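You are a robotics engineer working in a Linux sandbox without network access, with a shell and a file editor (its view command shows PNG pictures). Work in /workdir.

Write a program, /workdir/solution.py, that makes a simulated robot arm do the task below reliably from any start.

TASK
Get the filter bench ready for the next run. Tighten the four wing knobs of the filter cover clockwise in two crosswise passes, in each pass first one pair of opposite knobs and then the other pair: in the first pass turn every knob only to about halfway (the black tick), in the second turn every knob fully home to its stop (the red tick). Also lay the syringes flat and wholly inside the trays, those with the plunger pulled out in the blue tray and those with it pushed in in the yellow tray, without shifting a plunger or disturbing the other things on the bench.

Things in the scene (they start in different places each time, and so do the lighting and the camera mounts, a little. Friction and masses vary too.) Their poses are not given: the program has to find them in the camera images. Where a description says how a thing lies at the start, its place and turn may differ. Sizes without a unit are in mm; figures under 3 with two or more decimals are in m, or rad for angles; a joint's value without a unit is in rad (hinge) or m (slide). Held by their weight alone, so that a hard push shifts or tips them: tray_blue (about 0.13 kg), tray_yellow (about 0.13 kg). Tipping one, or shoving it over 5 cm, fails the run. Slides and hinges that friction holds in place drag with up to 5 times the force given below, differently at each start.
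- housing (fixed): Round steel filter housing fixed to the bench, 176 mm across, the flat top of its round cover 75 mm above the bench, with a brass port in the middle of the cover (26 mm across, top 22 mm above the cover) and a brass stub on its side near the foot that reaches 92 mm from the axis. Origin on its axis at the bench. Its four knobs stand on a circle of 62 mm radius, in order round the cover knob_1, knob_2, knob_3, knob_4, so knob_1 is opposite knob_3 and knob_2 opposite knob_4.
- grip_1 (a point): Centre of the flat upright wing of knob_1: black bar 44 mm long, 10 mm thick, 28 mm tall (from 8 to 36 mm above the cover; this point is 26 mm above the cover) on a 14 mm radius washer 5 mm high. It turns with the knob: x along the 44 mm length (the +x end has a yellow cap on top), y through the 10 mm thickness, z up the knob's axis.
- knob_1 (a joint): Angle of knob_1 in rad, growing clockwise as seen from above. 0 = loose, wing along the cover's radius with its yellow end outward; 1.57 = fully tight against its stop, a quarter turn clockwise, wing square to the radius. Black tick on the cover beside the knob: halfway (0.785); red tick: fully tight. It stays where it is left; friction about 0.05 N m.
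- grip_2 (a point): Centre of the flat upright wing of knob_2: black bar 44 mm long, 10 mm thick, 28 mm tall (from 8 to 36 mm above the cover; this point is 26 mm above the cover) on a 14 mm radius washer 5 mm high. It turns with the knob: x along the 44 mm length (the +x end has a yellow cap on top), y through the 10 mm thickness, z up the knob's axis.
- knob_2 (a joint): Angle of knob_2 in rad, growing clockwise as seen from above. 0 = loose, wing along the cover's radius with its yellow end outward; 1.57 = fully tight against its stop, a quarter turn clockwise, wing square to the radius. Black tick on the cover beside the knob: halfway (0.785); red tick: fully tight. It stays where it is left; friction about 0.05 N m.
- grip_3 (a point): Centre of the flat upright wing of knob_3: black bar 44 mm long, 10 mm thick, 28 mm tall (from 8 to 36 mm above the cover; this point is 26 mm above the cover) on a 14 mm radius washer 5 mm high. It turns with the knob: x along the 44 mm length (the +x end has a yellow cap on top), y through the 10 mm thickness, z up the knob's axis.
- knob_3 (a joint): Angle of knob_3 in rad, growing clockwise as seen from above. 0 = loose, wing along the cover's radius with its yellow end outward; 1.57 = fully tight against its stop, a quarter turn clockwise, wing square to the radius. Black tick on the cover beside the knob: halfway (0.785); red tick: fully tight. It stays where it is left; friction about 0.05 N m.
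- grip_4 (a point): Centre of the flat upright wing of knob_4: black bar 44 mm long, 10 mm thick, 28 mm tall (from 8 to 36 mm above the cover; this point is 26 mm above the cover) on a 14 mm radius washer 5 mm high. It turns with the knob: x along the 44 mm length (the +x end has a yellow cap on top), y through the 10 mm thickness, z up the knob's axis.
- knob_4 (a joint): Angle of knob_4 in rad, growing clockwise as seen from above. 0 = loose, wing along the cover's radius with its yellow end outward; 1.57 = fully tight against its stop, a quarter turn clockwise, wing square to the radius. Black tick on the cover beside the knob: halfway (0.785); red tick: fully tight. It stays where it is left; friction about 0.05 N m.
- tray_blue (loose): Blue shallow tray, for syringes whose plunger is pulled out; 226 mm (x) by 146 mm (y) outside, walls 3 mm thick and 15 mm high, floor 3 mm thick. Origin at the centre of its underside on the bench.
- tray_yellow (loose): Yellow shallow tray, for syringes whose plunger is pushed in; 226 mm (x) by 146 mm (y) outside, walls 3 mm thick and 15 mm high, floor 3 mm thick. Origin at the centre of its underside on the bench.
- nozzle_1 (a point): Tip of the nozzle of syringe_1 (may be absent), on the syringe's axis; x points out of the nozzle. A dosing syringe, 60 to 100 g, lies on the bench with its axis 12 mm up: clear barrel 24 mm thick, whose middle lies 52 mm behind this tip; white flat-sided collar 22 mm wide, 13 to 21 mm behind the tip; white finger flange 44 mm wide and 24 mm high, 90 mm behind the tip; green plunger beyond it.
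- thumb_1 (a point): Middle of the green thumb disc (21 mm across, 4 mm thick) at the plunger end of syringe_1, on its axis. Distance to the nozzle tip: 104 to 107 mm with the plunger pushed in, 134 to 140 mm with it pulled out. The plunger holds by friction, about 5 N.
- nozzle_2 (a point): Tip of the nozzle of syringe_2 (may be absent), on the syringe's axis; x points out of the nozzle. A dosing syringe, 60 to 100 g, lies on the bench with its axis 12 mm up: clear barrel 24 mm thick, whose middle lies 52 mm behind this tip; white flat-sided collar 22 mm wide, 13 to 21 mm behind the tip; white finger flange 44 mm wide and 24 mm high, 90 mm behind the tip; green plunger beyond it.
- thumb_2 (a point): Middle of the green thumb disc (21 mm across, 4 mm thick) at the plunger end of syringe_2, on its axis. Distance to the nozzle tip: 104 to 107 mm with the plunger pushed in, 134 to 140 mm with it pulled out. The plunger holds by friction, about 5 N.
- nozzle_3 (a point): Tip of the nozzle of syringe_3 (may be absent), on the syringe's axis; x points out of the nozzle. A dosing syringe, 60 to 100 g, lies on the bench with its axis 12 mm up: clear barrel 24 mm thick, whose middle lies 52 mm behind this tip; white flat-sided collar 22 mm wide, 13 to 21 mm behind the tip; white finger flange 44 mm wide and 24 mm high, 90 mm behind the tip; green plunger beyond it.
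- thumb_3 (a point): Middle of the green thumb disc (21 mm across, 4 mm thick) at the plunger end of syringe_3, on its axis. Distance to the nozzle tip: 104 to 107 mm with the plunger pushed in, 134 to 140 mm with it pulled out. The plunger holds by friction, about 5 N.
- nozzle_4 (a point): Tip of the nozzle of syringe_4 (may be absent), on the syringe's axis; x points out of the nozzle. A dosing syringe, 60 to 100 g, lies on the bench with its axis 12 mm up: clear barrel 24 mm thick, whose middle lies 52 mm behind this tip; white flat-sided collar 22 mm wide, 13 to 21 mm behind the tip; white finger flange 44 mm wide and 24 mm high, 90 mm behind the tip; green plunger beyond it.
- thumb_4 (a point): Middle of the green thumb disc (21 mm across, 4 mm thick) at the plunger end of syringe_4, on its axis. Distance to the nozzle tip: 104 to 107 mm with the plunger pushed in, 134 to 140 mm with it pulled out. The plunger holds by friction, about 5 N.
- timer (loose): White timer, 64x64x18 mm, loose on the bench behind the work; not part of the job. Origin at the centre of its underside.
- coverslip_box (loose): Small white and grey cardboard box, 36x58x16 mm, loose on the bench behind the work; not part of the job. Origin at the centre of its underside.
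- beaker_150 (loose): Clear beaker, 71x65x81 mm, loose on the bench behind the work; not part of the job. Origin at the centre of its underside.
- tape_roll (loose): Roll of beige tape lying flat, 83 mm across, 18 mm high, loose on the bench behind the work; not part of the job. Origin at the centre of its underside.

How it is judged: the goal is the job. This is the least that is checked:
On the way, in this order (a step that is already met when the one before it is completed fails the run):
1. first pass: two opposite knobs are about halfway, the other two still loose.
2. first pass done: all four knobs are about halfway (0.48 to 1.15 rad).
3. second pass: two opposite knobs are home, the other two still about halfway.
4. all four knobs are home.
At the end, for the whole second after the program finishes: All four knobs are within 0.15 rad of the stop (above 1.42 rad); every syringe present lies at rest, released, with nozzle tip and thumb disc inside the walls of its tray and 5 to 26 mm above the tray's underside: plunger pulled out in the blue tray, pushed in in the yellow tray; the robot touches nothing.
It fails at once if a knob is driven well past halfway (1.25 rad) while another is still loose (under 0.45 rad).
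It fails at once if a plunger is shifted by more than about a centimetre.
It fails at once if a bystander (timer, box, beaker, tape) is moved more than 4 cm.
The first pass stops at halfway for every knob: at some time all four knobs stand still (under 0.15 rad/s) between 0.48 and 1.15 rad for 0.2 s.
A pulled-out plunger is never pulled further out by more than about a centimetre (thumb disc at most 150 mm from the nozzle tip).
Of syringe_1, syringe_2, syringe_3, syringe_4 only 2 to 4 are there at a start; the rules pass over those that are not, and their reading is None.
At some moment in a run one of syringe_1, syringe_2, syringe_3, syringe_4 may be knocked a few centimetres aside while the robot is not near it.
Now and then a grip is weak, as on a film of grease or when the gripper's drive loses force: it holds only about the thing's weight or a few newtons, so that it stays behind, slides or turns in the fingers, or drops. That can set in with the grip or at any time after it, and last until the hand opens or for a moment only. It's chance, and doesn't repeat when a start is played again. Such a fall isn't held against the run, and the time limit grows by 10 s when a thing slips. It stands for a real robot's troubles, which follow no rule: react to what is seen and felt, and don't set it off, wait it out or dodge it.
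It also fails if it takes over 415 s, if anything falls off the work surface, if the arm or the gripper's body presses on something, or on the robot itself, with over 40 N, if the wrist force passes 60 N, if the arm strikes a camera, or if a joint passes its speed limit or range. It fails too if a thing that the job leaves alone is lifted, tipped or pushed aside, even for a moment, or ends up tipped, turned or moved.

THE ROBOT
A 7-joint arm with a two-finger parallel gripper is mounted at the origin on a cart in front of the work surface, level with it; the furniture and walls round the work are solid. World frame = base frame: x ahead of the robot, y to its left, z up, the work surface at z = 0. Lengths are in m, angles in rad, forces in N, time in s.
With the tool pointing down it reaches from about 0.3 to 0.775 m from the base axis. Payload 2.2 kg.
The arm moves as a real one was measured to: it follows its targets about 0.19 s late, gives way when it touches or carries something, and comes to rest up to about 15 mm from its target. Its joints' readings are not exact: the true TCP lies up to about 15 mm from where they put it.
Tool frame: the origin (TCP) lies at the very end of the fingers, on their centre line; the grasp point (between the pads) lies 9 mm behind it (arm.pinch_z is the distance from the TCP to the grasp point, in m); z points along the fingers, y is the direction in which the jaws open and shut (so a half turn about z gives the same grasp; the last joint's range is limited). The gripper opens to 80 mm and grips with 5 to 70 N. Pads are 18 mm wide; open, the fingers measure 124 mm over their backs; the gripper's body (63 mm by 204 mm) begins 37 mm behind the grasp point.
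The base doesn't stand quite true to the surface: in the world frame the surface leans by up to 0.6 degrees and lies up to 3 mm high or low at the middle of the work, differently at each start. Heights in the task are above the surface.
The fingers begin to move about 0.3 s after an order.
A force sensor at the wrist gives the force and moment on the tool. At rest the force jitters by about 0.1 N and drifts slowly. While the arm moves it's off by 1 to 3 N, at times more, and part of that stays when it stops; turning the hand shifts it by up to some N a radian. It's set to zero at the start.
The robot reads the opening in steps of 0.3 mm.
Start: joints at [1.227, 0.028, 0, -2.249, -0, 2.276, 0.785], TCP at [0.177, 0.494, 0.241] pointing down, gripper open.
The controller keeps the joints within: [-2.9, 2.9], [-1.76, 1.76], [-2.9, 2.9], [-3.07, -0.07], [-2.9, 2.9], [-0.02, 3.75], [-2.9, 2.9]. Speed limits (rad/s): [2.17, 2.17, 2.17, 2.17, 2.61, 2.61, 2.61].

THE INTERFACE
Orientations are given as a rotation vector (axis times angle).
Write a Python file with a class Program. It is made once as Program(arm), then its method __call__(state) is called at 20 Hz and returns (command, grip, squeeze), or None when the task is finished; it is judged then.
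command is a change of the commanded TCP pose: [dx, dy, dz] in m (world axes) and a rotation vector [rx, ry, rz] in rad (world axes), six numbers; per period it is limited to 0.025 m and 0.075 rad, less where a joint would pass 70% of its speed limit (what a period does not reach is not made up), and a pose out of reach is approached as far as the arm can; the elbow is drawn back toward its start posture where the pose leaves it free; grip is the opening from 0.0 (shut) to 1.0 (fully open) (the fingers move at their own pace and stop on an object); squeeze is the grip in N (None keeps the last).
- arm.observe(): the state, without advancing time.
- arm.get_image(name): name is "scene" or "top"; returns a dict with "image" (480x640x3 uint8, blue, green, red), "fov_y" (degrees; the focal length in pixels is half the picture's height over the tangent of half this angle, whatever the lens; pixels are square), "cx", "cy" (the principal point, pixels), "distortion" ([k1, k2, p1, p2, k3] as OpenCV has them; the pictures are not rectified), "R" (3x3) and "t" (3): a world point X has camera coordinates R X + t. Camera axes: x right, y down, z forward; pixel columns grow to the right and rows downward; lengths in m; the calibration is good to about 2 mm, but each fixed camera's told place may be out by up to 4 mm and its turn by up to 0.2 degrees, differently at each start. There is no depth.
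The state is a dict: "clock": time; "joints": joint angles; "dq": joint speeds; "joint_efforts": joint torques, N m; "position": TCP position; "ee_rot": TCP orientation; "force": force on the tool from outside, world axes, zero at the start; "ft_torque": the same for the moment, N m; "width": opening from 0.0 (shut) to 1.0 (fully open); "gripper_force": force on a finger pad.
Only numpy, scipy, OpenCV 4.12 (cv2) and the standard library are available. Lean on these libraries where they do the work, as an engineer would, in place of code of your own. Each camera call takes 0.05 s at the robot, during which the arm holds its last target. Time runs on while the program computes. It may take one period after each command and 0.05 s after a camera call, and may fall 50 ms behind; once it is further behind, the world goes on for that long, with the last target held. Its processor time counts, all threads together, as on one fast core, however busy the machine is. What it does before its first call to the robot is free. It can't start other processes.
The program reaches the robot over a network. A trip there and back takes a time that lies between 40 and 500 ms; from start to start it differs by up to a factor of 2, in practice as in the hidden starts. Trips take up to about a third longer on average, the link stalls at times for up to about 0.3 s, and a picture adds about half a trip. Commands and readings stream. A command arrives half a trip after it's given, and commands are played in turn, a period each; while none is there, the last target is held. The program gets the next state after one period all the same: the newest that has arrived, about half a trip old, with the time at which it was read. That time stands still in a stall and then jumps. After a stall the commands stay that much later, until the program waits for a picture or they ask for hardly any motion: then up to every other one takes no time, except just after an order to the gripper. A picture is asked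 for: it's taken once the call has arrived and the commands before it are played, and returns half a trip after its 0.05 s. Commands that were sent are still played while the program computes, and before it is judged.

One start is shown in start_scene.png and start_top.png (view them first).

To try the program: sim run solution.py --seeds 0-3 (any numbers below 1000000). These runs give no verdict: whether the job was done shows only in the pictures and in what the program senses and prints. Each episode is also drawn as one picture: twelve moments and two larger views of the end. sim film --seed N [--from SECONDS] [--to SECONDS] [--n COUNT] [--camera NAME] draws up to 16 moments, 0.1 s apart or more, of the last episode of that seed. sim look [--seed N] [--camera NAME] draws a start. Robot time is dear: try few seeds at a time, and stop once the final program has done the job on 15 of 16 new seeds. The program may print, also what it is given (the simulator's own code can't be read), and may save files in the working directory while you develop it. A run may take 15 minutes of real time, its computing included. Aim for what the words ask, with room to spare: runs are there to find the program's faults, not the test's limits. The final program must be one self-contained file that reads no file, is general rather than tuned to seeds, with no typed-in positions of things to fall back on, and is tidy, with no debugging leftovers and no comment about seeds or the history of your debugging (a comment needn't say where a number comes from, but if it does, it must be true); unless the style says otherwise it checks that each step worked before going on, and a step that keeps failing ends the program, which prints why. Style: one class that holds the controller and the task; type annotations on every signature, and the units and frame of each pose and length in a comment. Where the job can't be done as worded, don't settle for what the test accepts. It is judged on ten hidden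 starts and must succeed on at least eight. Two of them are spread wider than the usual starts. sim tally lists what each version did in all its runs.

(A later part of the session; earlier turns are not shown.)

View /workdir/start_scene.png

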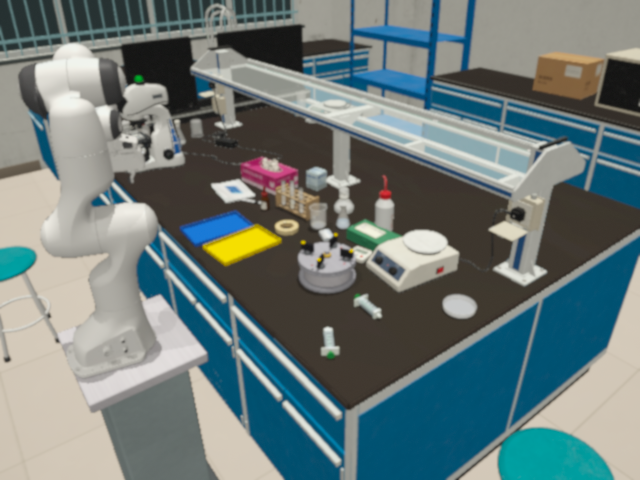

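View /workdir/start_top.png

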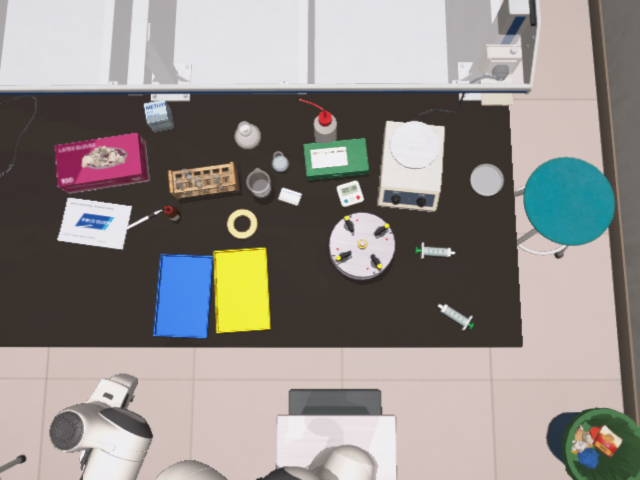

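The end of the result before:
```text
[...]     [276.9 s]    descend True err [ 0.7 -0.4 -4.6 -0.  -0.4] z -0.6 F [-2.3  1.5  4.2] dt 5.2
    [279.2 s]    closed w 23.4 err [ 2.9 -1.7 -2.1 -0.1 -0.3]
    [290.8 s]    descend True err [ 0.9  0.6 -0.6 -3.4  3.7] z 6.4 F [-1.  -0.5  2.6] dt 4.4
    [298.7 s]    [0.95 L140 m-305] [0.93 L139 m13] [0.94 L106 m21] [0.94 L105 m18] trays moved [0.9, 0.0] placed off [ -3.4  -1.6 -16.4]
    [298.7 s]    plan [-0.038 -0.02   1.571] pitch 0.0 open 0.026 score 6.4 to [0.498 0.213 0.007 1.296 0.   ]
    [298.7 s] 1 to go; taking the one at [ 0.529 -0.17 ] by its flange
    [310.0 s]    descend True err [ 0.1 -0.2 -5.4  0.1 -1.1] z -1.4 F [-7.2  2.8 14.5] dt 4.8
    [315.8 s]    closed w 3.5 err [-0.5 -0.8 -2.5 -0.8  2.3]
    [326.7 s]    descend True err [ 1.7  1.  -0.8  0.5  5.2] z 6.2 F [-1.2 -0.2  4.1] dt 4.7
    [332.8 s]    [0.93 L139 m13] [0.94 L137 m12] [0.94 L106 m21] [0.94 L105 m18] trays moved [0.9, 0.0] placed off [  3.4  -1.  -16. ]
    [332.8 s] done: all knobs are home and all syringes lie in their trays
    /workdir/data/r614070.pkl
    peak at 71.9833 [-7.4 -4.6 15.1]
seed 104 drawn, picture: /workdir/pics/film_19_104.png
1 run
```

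View /workdir/pics/film_19_104.png

```bash
cd /workdir; cat > lg.py <<'E'
import pickle,sys,numpy as np
np.set_printoptions(suppress=True,precision=1,linewidth=200)
L,_=pickle.load(open(sys.argv[1],'rb'));k=int(sys.argv[2]);r=list(map(float,sys.argv[3:]))
for i,(c,o,s) in enumerate(L):
    t=s['clock']
    if i%k==0 and any(a<=t<=b for a,b in zip(r[::2],r[1::2])): print('%.2f'%t,c[:3]*1e3,s['position']*1e3,s['force'],'o %.0f w %.1f g %.1f dq %.2f'%(o*1e3,s['width']*80,s['gripper_force'],abs(s['dq']).max()))
E
python3 lg.py data/r614070.pkl 3 152 165 187 189.5 213 215 307 316; sim film --seed 104 --from 162 --to 165 --n 6
```

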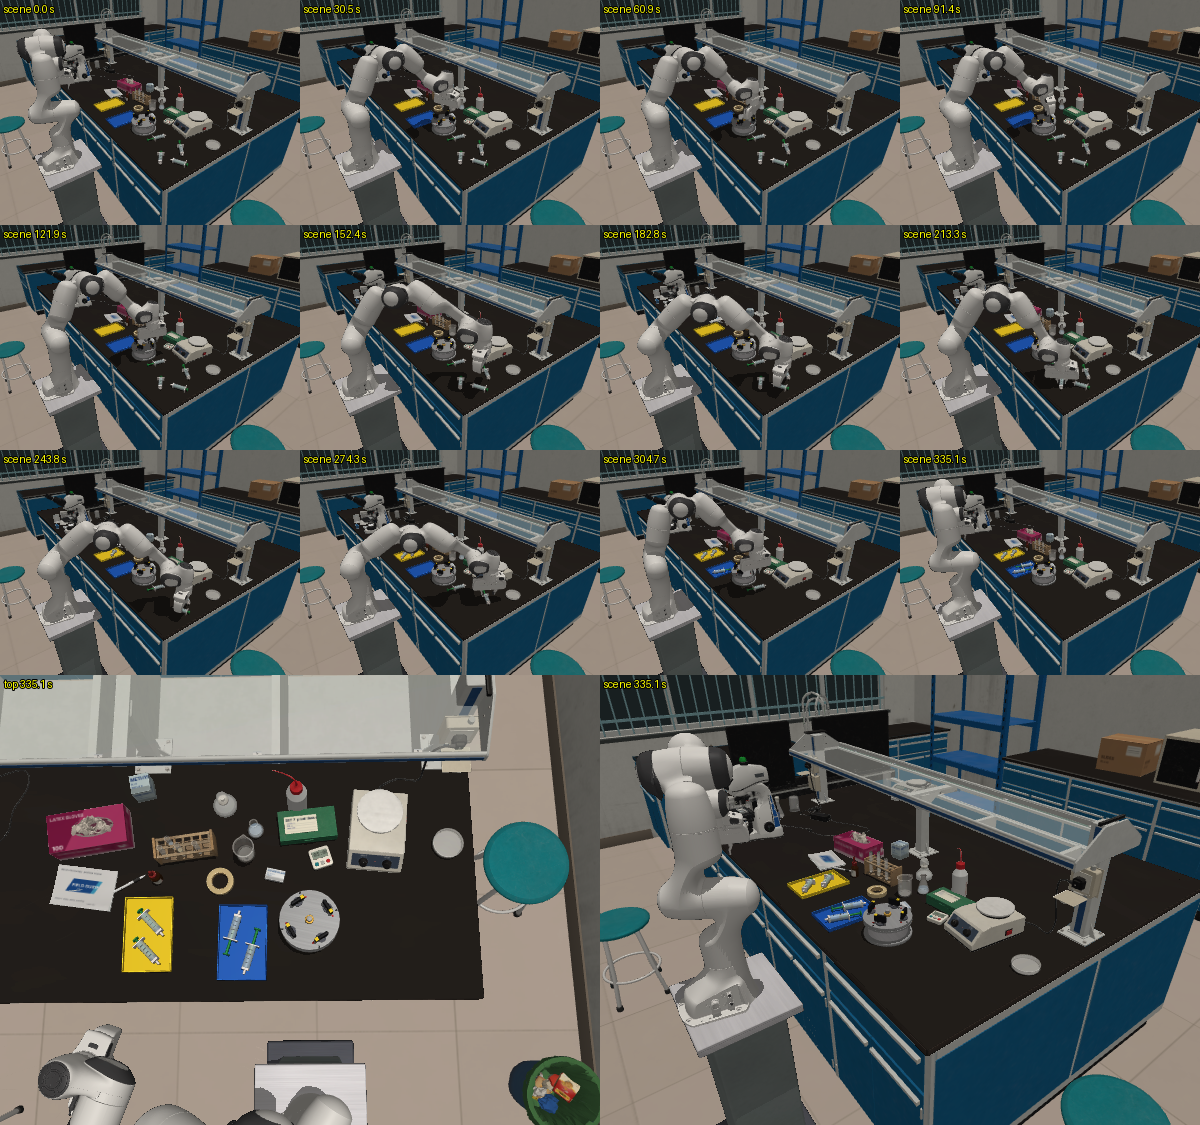

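```text
152.02 [ 523.2 -435.1  144.4] [ 527.7 -420.7  147.2] [-0.6 -0.6 -0. ] o 56 w 56.1 g 0.0 dq 0.24
152.16 [ 523.2 -435.1  144.4] [ 522.5 -430.   145.9] [-0.8 -0.6 -0.3] o 56 w 56.1 g 0.0 dq 0.19
152.31 [ 523.2 -435.1  144.4] [ 520.6 -434.1  145.1] [-0.5 -0.3 -0.1] o 56 w 56.1 g 0.0 dq 0.13
152.46 [ 523.2 -435.1  144.4] [ 521.3 -434.2  144.5] [-0.3 -0.4  0.2] o 56 w 56.1 g 0.0 dq 0.12
152.62 [ 523.2 -435.1  144.4] [ 522.6 -433.2  143.8] [-0.5  0.   0.1] o 56 w 56.1 g 0.0 dq 0.11
152.72 [ 523.2 -435.1  144.4] [ 523.  -433.1  143.4] [-0.4 -0.3  0.3] o 56 w 56.1 g 0.0 dq 0.11
152.90 [ 523.2 -435.1  144.4] [ 523.1 -433.4  142.8] [-0.6 -0.2  0. ] o 56 w 56.1 g 0.0 dq 0.10
153.07 [ 523.2 -435.1  144.4] [ 523.1 -433.8  142.3] [-0.4 -0.3  0.1] o 56 w 56.1 g 0.0 dq 0.10
153.21 [ 523.2 -435.1  144.4] [ 523.3 -434.   141.9] [-0.7 -0.2  0.3] o 56 w 56.1 g 0.0 dq 0.09
153.35 [ 523.2 -435.1  144.4] [ 523.5 -434.1  141.6] [-0.8 -0.1  0.1] o 56 w 56.1 g 0.0 dq 0.08
153.50 [ 523.2 -435.1  144.4] [ 523.6 -434.1  141.3] [-0.6 -0.3  0.3] o 56 w 56.1 g 0.0 dq 0.08
153.66 [ 523.2 -435.1  144.4] [ 523.7 -434.3  141. ] [-0.6 -0.3  0.5] o 56 w 56.1 g 0.0 dq 0.08
153.80 [ 523.2 -435.1  144.4] [ 523.8 -434.3  140.8] [-0.5 -0.4  0.2] o 56 w 56.1 g 0.0 dq 0.07
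153.96 [ 523.2 -435.1  144.4] [ 523.9 -434.4  140.5] [-0.5 -0.3  0.3] o 56 w 56.1 g 0.0 dq 0.07
154.12 [ 523.2 -435.1  144.4] [ 524.  -434.5  140.4] [-0.4 -0.5  0.1] o 56 w 56.1 g 0.0 dq 0.06
154.27 [ 523.2 -435.1  144.4] [ 524.1 -434.5  140.2] [-0.4 -0.3  0.3] o 56 w 56.1 g 0.0 dq 0.06
154.42 [ 522.9 -435.3  139.4] [ 524.2 -434.6  140.1] [-0.4 -0.1  0.1] o 56 w 56.1 g 0.0 dq 0.05
154.52 [ 522.6 -435.5  131.9] [ 524.2 -434.6  140. ] [-0.5 -0.4  0.2] o 56 w 56.1 g 0.0 dq 0.05
154.71 [ 522.4 -435.5  124.4] [ 524.3 -434.6  139.9] [-0.4  0.   0.3] o 56 w 56.1 g 0.0 dq 0.05
154.86 [ 522.3 -435.6  116.9] [ 524.3 -434.6  139.6] [-0.5 -0.3  0.2] o 56 w 56.1 g 0.0 dq 0.04
155.00 [ 522.2 -435.7  109.4] [ 524.  -434.5  138.8] [-0.2 -0.   0.6] o 56 w 56.1 g 0.0 dq 0.05
155.13 [ 522.4 -435.9  101.9] [ 522.9 -434.1  134.9] [-0.7  0.   0.5] o 56 w 56.1 g 0.0 dq 0.06
155.30 [ 523.1 -436.5   94.4] [ 521.  -432.9  126.7] [-0.5 -0.2 -0.2] o 56 w 56.1 g 0.0 dq 0.08
155.41 [ 523.9 -437.1   86.9] [ 520.5 -432.7  121. ] [-0.1 -0.1 -0.4] o 56 w 56.1 g 0.0 dq 0.09
155.59 [ 524.3 -437.5   79.4] [ 520.4 -432.8  111.5] [-0.5  0.3 -0.4] o 56 w 56.1 g 0.0 dq 0.09
155.76 [ 524.6 -437.6   71.9] [ 520.7 -433.2  103.2] [-0.5 -0.3 -0.1] o 56 w 56.1 g 0.0 dq 0.11
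155.92 [ 524.8 -437.7   64.4] [ 521.3 -433.7   95.4] [-0.5  0.1 -0.1] o 56 w 56.1 g 0.0 dq 0.12
155.93 [ 524.9 -437.8   61.9] [ 521.3 -433.8   95. ] [-0.1  0.2 -0.2] o 56 w 56.1 g 0.0 dq 0.11
156.21 [ 525.1 -438.1   56.9] [ 521.7 -433.9   80.7] [-0.2  0.   0. ] o 56 w 56.1 g 0.0 dq 0.09
156.37 [ 525.6 -438.4   49.4] [ 521.3 -433.7   74.7] [-0.4 -0.5 -0.1] o 56 w 56.1 g 0.0 dq 0.04
156.50 [ 526.  -438.7   43.4] [ 521.3 -433.7   71.6] [ 0.1 -0.2  0.4] o 56 w 56.1 g 0.0 dq 0.06
156.61 [ 526.3 -439.    40.4] [ 521.2 -433.5   68.1] [-0.4  0.3  0. ] o 56 w 56.1 g 0.0 dq 0.06
156.78 [ 526.7 -439.3   37.4] [ 520.9 -433.3   63.9] [-0.5 -0.   0.3] o 56 w 56.1 g 0.0 dq 0.05
156.96 [ 527.1 -439.7   36.4] [ 520.7 -433.2   58.1] [0.3 0.1 0.1] o 56 w 56.1 g 0.0 dq 0.08
157.11 [ 527.7 -440.1   36.4] [ 520.6 -433.1   50.9] [-0.5 -0.1  0.2] o 56 w 56.1 g 0.0 dq 0.10
157.26 [ 528.1 -440.4   36.4] [ 520.9 -433.3   45.3] [-0.6 -0.   0.1] o 56 w 56.1 g 0.0 dq 0.07
157.39 [ 528.2 -440.5   36.4] [ 521.4 -433.7   42.5] [-0.1 -0.1  0.2] o 56 w 56.1 g 0.0 dq 0.04
157.54 [ 528.3 -440.6   34.4] [ 522.  -434.2   40.5] [-0.4 -0.  -0.1] o 56 w 56.1 g 0.0 dq 0.03
157.70 [ 528.3 -440.5   31.4] [ 522.7 -434.8   39.9] [-0.4 -0.2 -0. ] o 56 w 56.1 g 0.0 dq 0.02
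157.86 [ 528.2 -440.4   28.4] [ 523.4 -435.4   40.1] [-0.6 -0.2  0. ] o 56 w 56.1 g 0.0 dq 0.02
158.01 [ 528.  -440.3   25.4] [ 523.9 -435.7   40.3] [-0.8 -0.2  0.5] o 56 w 56.1 g 0.0 dq 0.01
158.14 [ 527.8 -440.1   22.4] [ 524.  -435.8   39.9] [-0.4 -0.1  0.1] o 56 w 56.1 g 0.0 dq 0.02
158.31 [ 527.8 -440.1   19.4] [ 523.7 -435.6   37.6] [-0.2 -0.5 -0. ] o 56 w 56.1 g 0.0 dq 0.04
158.43 [ 527.8 -440.1   16.4] [ 523.5 -435.5   35.1] [-0.3 -0.4  0.1] o 56 w 56.1 g 0.0 dq 0.04
158.58 [ 527.8 -440.1   13.4] [ 523.3 -435.3   31.6] [-0.2 -0.3  0.2] o 56 w 56.1 g 0.0 dq 0.04
158.72 [ 527.9 -440.1   10.4] [ 523.1 -435.2   28.7] [-0.4 -0.1  0.2] o 56 w 56.1 g 0.0 dq 0.04
158.92 [ 527.9 -440.1    7.4] [ 523.  -435.1   24.9] [-0.3 -0.4  0.1] o 56 w 56.1 g 0.0 dq 0.04
159.03 [ 527.9 -440.1    4.4] [ 523.  -435.1   22.8] [-0.6 -0.2  0.4] o 56 w 56.1 g 0.0 dq 0.04
159.18 [ 528.  -440.1    1.4] [ 523.  -435.1   19.7] [-0.1 -0.2 -0. ] o 56 w 56.1 g 0.0 dq 0.04
159.34 [ 528.  -440.1   -1.6] [ 523.1 -435.1   16.6] [-0.4 -0.1  0.4] o 56 w 56.1 g 0.0 dq 0.04
159.52 [ 528.  -440.1   -4.6] [ 523.1 -435.1   13.1] [-0.3 -0.   0.3] o 56 w 56.1 g 0.0 dq 0.04
159.64 [ 528.  -440.1   -7.6] [ 523.1 -435.1   10.7] [-0.7  0.3  0.4] o 56 w 56.1 g 0.0 dq 0.04
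159.79 [ 528.  -440.1  -10.6] [ 523.2 -435.2    7.7] [-0.5 -0.3  0.3] o 56 w 56.1 g 0.0 dq 0.05
159.95 [ 528.  -440.1  -13.6] [ 523.2 -435.2    4.6] [-0.4 -0.2  0.2] o 56 w 56.1 g 0.0 dq 0.05
160.11 [ 527.9 -440.   -16.6] [ 523.6 -435.5    3.3] [-2.8  2.2  5. ] o 56 w 56.1 g 2.5 dq 0.03
160.22 [ 527.9 -440.   -11.7] [ 523.6 -435.5    3.3] [-1.7  1.3  4.2] o 56 w 56.1 g 2.0 dq 0.01
160.40 [ 527.9 -440.    -1. ] [ 523.6 -435.5    3.2] [-2.2  1.6  6.4] o 56 w 56.1 g 3.1 dq 0.01
160.55 [ 527.9 -440.     6.7] [ 523.6 -435.5    3.1] [-2.7  2.   7.8] o 56 w 56.1 g 4.0 dq 0.01
160.71 [ 527.9 -440.     7.3] [ 523.6 -435.5    3. ] [-3.1  2.4  9.4] o 56 w 56.1 g 4.7 dq 0.01
160.86 [ 527.9 -440.     7.3] [ 523.6 -435.6    3.1] [-3.7  2.5  7.9] o 56 w 56.1 g 4.1 dq 0.00
161.02 [ 527.9 -440.     7.3] [ 523.7 -435.7    3.3] [-3.7  2.7  4.2] o 56 w 56.1 g 2.2 dq 0.01
161.16 [ 527.9 -440.     7.3] [ 524.5 -436.2    4.1] [-0.5 -0.   0.1] o 56 w 56.1 g 0.0 dq 0.03
161.32 [ 527.2 -439.5    7.8] [ 526.1 -437.4    5.7] [-0.2 -0.2  0.3] o 56 w 56.1 g 0.0 dq 0.02
161.46 [ 527.2 -439.5    7.8] [ 526.4 -437.6    6. ] [-0.5 -0.1  0. ] o 0 w 56.1 g 0.0 dq 0.00
161.59 [ 527.2 -439.5    7.8] [ 526.4 -437.6    6. ] [-0.6 -0.  -0. ] o 0 w 56.1 g 0.0 dq 0.00
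161.76 [ 527.2 -439.5    7.8] [ 526.4 -437.6    6. ] [-0.3 -0.   0.1] o 0 w 56.1 g 0.0 dq 0.01
161.91 [ 527.2 -439.5    7.8] [ 526.4 -437.6    6. ] [-0.4  0.   0. ] o 0 w 56.1 g 0.0 dq 0.00
162.02 [ 527.2 -439.5    7.8] [ 526.4 -437.6    6. ] [-0.6 -0.1 -0.1] o 0 w 53.3 g 0.0 dq 0.00
162.22 [ 527.2 -439.5    7.8] [ 526.3 -437.7    6. ] [-0.6 -0.2 -0.2] o 0 w 34.7 g 0.1 dq 0.00
162.36 [ 527.2 -439.5    7.8] [ 526.2 -437.8    6. ] [-0.4  0.1 -0.1] o 0 w 23.4 g 24.7 dq 0.00
162.52 [ 527.2 -439.5    7.8] [ 526.2 -437.8    6. ] [-0.4 -0.1 -0.1] o 0 w 23.4 g 18.7 dq 0.01
162.65 [ 527.2 -439.4   12.6] [ 526.2 -437.8    6. ] [-0.7  0.  -0.2] o 0 w 23.6 g 2.3 dq 0.00
162.82 [ 527.1 -439.3   26.3] [ 526.2 -437.8    6. ] [-0.6 -0.   0.1] o 0 w 23.6 g 2.3 dq 0.00
162.96 [ 526.9 -439.    47. ] [ 526.2 -437.8    6. ] [-0.7  0.   0. ] o 0 w 23.6 g 2.3 dq 0.00
163.11 [ 526.8 -438.7   71.8] [ 526.4 -437.9    6.3] [-0.7 -0.1 -0.6] o 0 w 23.6 g 2.3 dq 0.02
163.27 [ 526.6 -438.4   97.2] [ 528.5 -439.5   11.9] [-0.3  0.  -1.2] o 0 w 23.6 g 2.3 dq 0.10
163.34 [ 526.4 -438.1  119.6] [ 530.5 -441.1   18.3] [-1.  -0.3 -0.1] o 0 w 22.4 g 2.2 dq 0.16
163.56 [ 526.3 -437.9  135.9] [ 534.9 -444.3   49.7] [-0.2 -0.   0.1] o 0 w 0.5 g 0.0 dq 0.29
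163.71 [ 526.2 -437.8  143.8] [ 536.4 -444.8   76.3] [-0.7  0.1 -0.3] o 0 w 0.5 g 0.0 dq 0.31
163.86 [ 526.2 -437.8  144.4] [ 536.4 -444.4  101.6] [-0.8 -0.1 -0.3] o 0 w 0.5 g 0.0 dq 0.29
164.01 [ 526.2 -437.8  144.4] [ 535.7 -443.7  123.1] [-0.8 -0.1 -0.4] o 0 w 0.5 g 0.0 dq 0.22
164.13 [ 526.2 -437.8  144.4] [ 535.1 -443.1  135.9] [-0.4 -0.6  0.8] o 0 w 0.5 g 0.0 dq 0.15
164.28 [ 526.2 -437.8  144.4] [ 534.4 -442.4  142.9] [-0.2 -0.3  0.5] o 0 w 0.5 g 0.0 dq 0.04
164.47 [ 526.4 -437.5  144.4] [ 533.2 -441.5  142.3] [-0.5  0.  -0.1] o 0 w 0.5 g 0.0 dq 0.02
164.62 [ 529.6 -432.5  144.8] [ 532.6 -441.   141.4] [-0.4 -0.1 -0.1] o 0 w 0.5 g 0.0 dq 0.00
164.77 [ 536.4 -421.5  145.8] [ 532.6 -441.   141.3] [-0.4 -0.  -0.1] o 0 w 0.5 g 0.0 dq 0.00
164.89 [ 546.4 -404.5  147.2] [ 532.6 -440.9  141.3] [-0.5 -0.3 -0.3] o 0 w 0.5 g 0.0 dq 0.00
187.10 [ 537.9 -435.3    7.6] [ 536.6 -433.2    6. ] [-0.6 -0.4  0.1] o 0 w 43.7 g 0.0 dq 0.00
187.26 [ 537.9 -435.3    7.6] [ 536.5 -433.3    6. ] [-0.8 -0.5 -0.2] o 0 w 27.9 g 0.1 dq 0.00
187.41 [ 537.9 -435.3    7.6] [ 536.5 -433.4    6. ] [-0.5 -0.3 -0.3] o 0 w 23.4 g 24.7 dq 0.00
187.54 [ 537.9 -435.3    8.1] [ 536.5 -433.4    6. ] [-0.6 -0.2  0.2] o 0 w 23.6 g 5.8 dq 0.00
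187.67 [ 537.8 -435.2   16. ] [ 536.5 -433.4    6. ] [-0.7 -0.4  0.4] o 0 w 23.6 g 4.8 dq 0.00
187.81 [ 537.6 -434.9   32.4] [ 536.5 -433.4    6. ] [-0.5 -0.1  0.4] o 0 w 23.6 g 4.8 dq 0.00
188.02 [ 537.4 -434.6   54.8] [ 536.5 -433.4    6. ] [-0.5 -0.1  0.2] o 0 w 23.6 g 4.8 dq 0.00
188.13 [ 537.1 -434.3   80.3] [ 536.8 -433.5    6.6] [-0.4 -0.  -0.9] o 0 w 23.6 g 4.8 dq 0.02
188.30 [ 536.9 -433.9  105.1] [ 539.9 -435.6   14.6] [-0.3 -0.4 -0.7] o 0 w 23.6 g 4.8 dq 0.12
188.45 [ 536.7 -433.6  125.8] [ 543.5 -438.9   33.7] [-0.4  0.2  0.1] o 0 w 4.3 g 0.0 dq 0.25
188.59 [ 536.5 -433.4  139.6] [ 545.9 -440.3   57.4] [-0.9  0.   0.1] o 0 w 0.5 g 0.0 dq 0.30
188.75 [ 536.5 -433.4  144.4] [ 547.  -440.3   85.6] [-0.9 -0.1  0.2] o 0 w 0.5 g 0.0 dq 0.31
188.91 [ 536.5 -433.4  144.4] [ 546.6 -439.7  111.7] [ 0.1 -0.2  1.2] o 0 w 0.5 g 0.0 dq 0.26
189.03 [ 536.5 -433.4  144.4] [ 545.9 -439.   127. ] [-0.5 -0.4  0.6] o 0 w 0.5 g 0.0 dq 0.18
189.21 [ 536.5 -433.4  144.4] [ 544.9 -438.1  139.8] [-0.7 -0.2  0.5] o 0 w 0.5 g 0.0 dq 0.09
189.37 [ 536.5 -433.4  144.4] [ 544.3 -437.5  142.8] [-0.1 -0.3  0.4] o 0 w 0.5 g 0.0 dq 0.02
213.12 [ 458.  -333.7   19.1] [ 461.9 -335.9    6.4] [0.3 0.1 0.1] o 0 w 23.4 g 25.0 dq 0.00
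213.29 [ 458.5 -334.    35. ] [ 461.9 -335.9    6.4] [0.1 0.2 0.1] o 0 w 23.4 g 25.0 dq 0.00
213.43 [ 459.2 -334.4   56.9] [ 461.9 -335.9    6.4] [ 0.1  0.1 -0.7] o 0 w 23.4 g 25.0 dq 0.00
213.58 [ 459.9 -334.8   81.8] [ 462.5 -336.3    8.3] [-0.   0.2 -0.9] o 0 w 23.4 g 25.0 dq 0.06
213.73 [ 460.7 -335.2  106. ] [ 465.  -337.9   17.2] [ 0.4  0.6 -1.3] o 0 w 23.4 g 25.0 dq 0.19
213.83 [ 461.3 -335.6  126.3] [ 466.6 -338.7   27.9] [-0.8 -0.3 -0.7] o 0 w 23.4 g 25.0 dq 0.27
214.03 [ 461.7 -335.8  139.7] [ 469.4 -340.    58. ] [ 0.3 -0.4 -0.5] o 0 w 23.4 g 25.0 dq 0.38
214.18 [ 461.9 -335.9  144.4] [ 470.6 -340.6   84.5] [ 0.1  0.5 -0.2] o 0 w 23.4 g 25.0 dq 0.33
214.32 [ 461.9 -335.9  144.4] [ 470.8 -340.4  105.1] [ 0.2  0.  -0.4] o 0 w 23.4 g 25.0 dq 0.29
214.49 [ 461.9 -335.9  144.4] [ 471.  -340.3  126.1] [-0.4  0.3  0.4] o 0 w 23.4 g 25.0 dq 0.22
214.61 [ 461.9 -335.9  144.4] [ 470.8 -340.1  136.3] [ 0.  -0.1  0.4] o 0 w 23.4 g 25.0 dq 0.14
214.78 [ 461.9 -335.9  144.4] [ 470.2 -339.6  141.5] [-0.  -0.1  0.4] o 0 w 23.4 g 25.0 dq 0.02
214.94 [ 461.8 -333.7  144.4] [ 469.  -338.9  140.5] [-0.1  0.2 -0.6] o 0 w 23.4 g 25.0 dq 0.02
307.07 [ 542.3 -187.8   46.9] [ 536.  -185.3   79.2] [0.5 0.2 0.4] o 26 w 25.9 g 0.0 dq 0.11
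307.23 [ 542.3 -187.8   42.4] [ 536.3 -185.4   71. ] [0.3 0.4 0.7] o 26 w 25.9 g 0.0 dq 0.12
307.38 [ 542.3 -187.8   39.4] [ 536.5 -185.5   63.6] [0.5 0.4 0.3] o 26 w 25.9 g 0.0 dq 0.12
307.51 [ 542.4 -187.7   36.4] [ 536.6 -185.5   57.4] [ 0.7 -0.   0.4] o 26 w 25.9 g 0.0 dq 0.12
307.68 [ 542.4 -187.7   33.4] [ 536.7 -185.5   49.5] [-0.  -0.2 -0.1] o 26 w 25.9 g 0.0 dq 0.10
307.79 [ 542.4 -187.6   30.4] [ 536.9 -185.6   45.6] [0.  0.5 0.5] o 26 w 25.9 g 0.0 dq 0.06
307.98 [ 542.2 -187.5   27.4] [ 537.3 -185.7   42.1] [ 0.5 -0.1  0.5] o 26 w 25.9 g 0.0 dq 0.04
308.12 [ 542.1 -187.4   24.4] [ 537.5 -185.7   39.7] [0.1 0.1 0.8] o 26 w 25.9 g 0.0 dq 0.04
308.28 [ 541.9 -187.3   21.4] [ 537.5 -185.7   36.6] [0.3 0.2 0.4] o 26 w 25.9 g 0.0 dq 0.05
308.43 [ 541.9 -187.3   18.4] [ 537.4 -185.6   33.6] [-0.   0.   0.7] o 26 w 25.9 g 0.0 dq 0.05
308.57 [ 541.9 -187.3   15.4] [ 537.3 -185.6   30.9] [0.4 0.3 0.3] o 26 w 25.9 g 0.0 dq 0.05
308.71 [ 541.9 -187.2   12.4] [ 537.2 -185.5   28.1] [0.1 0.  0.4] o 26 w 25.9 g 0.0 dq 0.05
308.82 [ 541.8 -187.2    9.4] [ 537.1 -185.5   25.8] [0.3 0.  0.3] o 26 w 25.9 g 0.0 dq 0.05
309.00 [ 541.8 -187.2    6.4] [ 537.  -185.4   22.4] [0.  0.3 0.1] o 26 w 25.9 g 0.0 dq 0.05
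309.17 [ 541.8 -187.1    3.4] [ 537.  -185.4   19.1] [0.4 0.4 0.3] o 26 w 25.9 g 0.0 dq 0.05
309.33 [ 541.8 -187.1    0.4] [ 537.  -185.4   15.8] [ 0.1 -0.1  0.1] o 26 w 25.9 g 0.0 dq 0.05
309.48 [ 541.8 -187.1   -2.6] [ 536.9 -185.4   13. ] [0.5 0.3 0.5] o 26 w 25.9 g 0.0 dq 0.05
309.63 [ 541.8 -187.1   -5.6] [ 536.9 -185.4    9.8] [0.5 0.4 0.2] o 26 w 25.9 g 0.0 dq 0.05
309.78 [ 541.8 -187.    -8.6] [ 536.9 -185.4    6.9] [0.3 0.2 0.4] o 26 w 25.9 g 0.0 dq 0.05
309.93 [ 541.8 -187.   -11.6] [ 536.9 -185.4    4.1] [0.5 0.3 0.5] o 26 w 25.9 g 0.0 dq 0.05
310.04 [ 541.8 -187.   -10.8] [ 537.3 -185.5    3.1] [-1.   0.8  3.1] o 26 w 25.9 g 1.4 dq 0.01
310.23 [ 541.8 -187.    -2.8] [ 537.3 -185.5    3. ] [-2.7  1.1  6.1] o 26 w 25.9 g 2.8 dq 0.01
310.36 [ 541.8 -187.     5.1] [ 537.3 -185.5    3. ] [-3.   1.2  7.7] o 26 w 25.9 g 3.7 dq 0.01
310.53 [ 541.8 -187.     7. ] [ 537.3 -185.5    3. ] [-3.4  1.4  8.3] o 26 w 25.9 g 4.1 dq 0.01
310.65 [ 541.8 -187.     7. ] [ 537.3 -185.5    3. ] [-3.6  1.6  8.1] o 26 w 25.9 g 3.9 dq 0.01
310.82 [ 541.8 -187.     7. ] [ 537.5 -185.6    3.2] [-0.6  0.5  0.9] o 26 w 25.9 g 0.4 dq 0.01
310.94 [ 541.8 -187.     7. ] [ 539.  -186.     4.1] [ 0.5 -0.1  0.3] o 26 w 25.9 g 0.0 dq 0.03
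311.12 [ 541.2 -186.8    7.3] [ 540.4 -186.4    5. ] [0.2 0.1 0.4] o 26 w 25.9 g 0.0 dq 0.01
311.28 [ 540.  -186.5    8. ] [ 540.4 -186.4    5. ] [0.5 0.2 0.3] o 26 w 25.9 g 0.0 dq 0.01
311.43 [ 539.3 -186.3    8.4] [ 540.4 -186.5    5. ] [0.4 0.  0.4] o 26 w 25.9 g 0.0 dq 0.01
311.57 [ 538.9 -186.1    8.6] [ 540.4 -186.5    5. ] [ 0.1 -0.1  0.1] o 26 w 25.9 g 0.0 dq 0.00
311.72 [ 538.6 -186.     8.8] [ 540.4 -186.5    5. ] [ 0.3 -0.1  0.4] o 26 w 25.9 g 0.0 dq 0.01
311.86 [ 537.9 -185.8    9.2] [ 540.4 -186.6    5. ] [ 0.2 -0.1  0.2] o 26 w 25.9 g 0.0 dq 0.00
312.02 [ 537.2 -185.5    9.7] [ 540.4 -186.6    5. ] [ 0.3 -0.1  0.4] o 26 w 25.9 g 0.0 dq 0.00
312.18 [ 536.6 -185.3   10. ] [ 540.4 -186.6    5. ] [ 0.2 -0.   0.1] o 26 w 25.9 g 0.0 dq 0.00
312.33 [ 536.1 -185.1   10.3] [ 540.4 -186.6    5. ] [ 0.4 -0.1  0.3] o 26 w 25.9 g 0.0 dq 0.00
312.43 [ 535.5 -184.9   10.7] [ 540.4 -186.6    5. ] [0.3 0.1 0.3] o 26 w 25.9 g 0.0 dq 0.00
312.63 [ 534.8 -184.7   10.9] [ 540.6 -186.7    5.4] [0.4 0.  0.1] o 26 w 25.9 g 0.0 dq 0.01
312.77 [ 534.8 -180.8   10.5] [ 540.8 -186.7    5.7] [-0.1  0.   0.2] o 26 w 25.9 g 0.0 dq 0.00
312.93 [ 534.6 -178.4   10.2] [ 540.6 -186.7    5.9] [ 0.1 -0.1  0. ] o 26 w 25.9 g 0.0 dq 0.01
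313.07 [ 534.5 -177.    10.2] [ 540.2 -186.6    6.1] [0.1 0.2 0. ] o 26 w 25.9 g 0.0 dq 0.01
313.23 [ 534.3 -176.4   10.2] [ 539.5 -185.1    6.1] [ 0.2 -0.   0.3] o 26 w 25.9 g 0.0 dq 0.03
313.37 [ 534.4 -175.7   10.1] [ 539.1 -182.5    5.9] [0.4 0.2 0.3] o 26 w 25.9 g 0.0 dq 0.03
313.53 [ 534.5 -175.4   10.1] [ 538.6 -180.1    5.7] [0.3 0.4 0.1] o 26 w 25.9 g 0.0 dq 0.02
313.68 [ 534.7 -175.    10. ] [ 538.3 -179.2    5.8] [0.4 0.5 0.3] o 26 w 25.9 g 0.0 dq 0.01
313.81 [ 534.9 -174.6    9.9] [ 538.1 -178.9    5.9] [0.2 0.4 0.1] o 26 w 25.9 g 0.0 dq 0.01
313.98 [ 535.  -174.2    9.9] [ 538.  -178.5    5.9] [0.2 0.4 0. ] o 26 w 25.9 g 0.0 dq 0.01
314.09 [ 535.1 -173.9    9.8] [ 538.  -178.4    5.9] [0.1 0.3 0. ] o 26 w 25.9 g 0.0 dq 0.01
314.27 [ 535.2 -173.7    9.7] [ 538.1 -178.1    5.9] [0.5 0.3 0.3] o 26 w 25.9 g 0.0 dq 0.01
314.43 [ 535.3 -173.5    9.7] [ 538.2 -177.9    5.9] [0.2 0.1 0.2] o 26 w 25.9 g 0.0 dq 0.01
314.57 [ 535.4 -173.3    9.6] [ 538.2 -177.6    5.9] [0.3 0.1 0.4] o 26 w 25.9 g 0.0 dq 0.01
314.73 [ 535.5 -173.3    9.5] [ 538.4 -177.2    5.9] [ 0.1 -0.2  0.4] o 0 w 25.9 g 0.1 dq 0.01
314.85 [ 535.5 -173.3    9.5] [ 538.4 -177.1    5.9] [ 0.2 -0.1  0.3] o 0 w 25.9 g 0.1 dq 0.00
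315.02 [ 535.5 -173.3    9.5] [ 538.4 -177.     5.9] [ 0.3 -0.   0.5] o 0 w 25.9 g 0.1 dq 0.01
315.18 [ 535.5 -173.3    9.5] [ 538.5 -176.8    5.9] [0.2 0.  0.4] o 0 w 25.9 g 0.1 dq 0.00
315.31 [ 535.5 -173.3    9.5] [ 538.5 -176.7    5.9] [0.3 0.  0.3] o 0 w 25.4 g 0.1 dq 0.00
315.48 [ 535.5 -173.3    9.5] [ 538.6 -176.6    5.9] [ 0.5 -0.1  0.4] o 0 w 10.3 g 0.1 dq 0.00
315.59 [ 535.5 -173.3    9.5] [ 538.7 -176.5    6. ] [0.1 0.8 1.4] o 0 w 3.5 g 39.9 dq 0.01
315.76 [ 535.5 -173.3   10.1] [ 538.9 -176.4    6.4] [0.4 0.4 0.3] o 0 w 3.5 g 40.0 dq 0.00
315.93 [ 535.7 -173.5   17.9] [ 538.9 -176.4    6.4] [0.6 0.4 0.6] o 0 w 3.5 g 40.0 dq 0.00
picture: /workdir/pics/part_0_104.png
```

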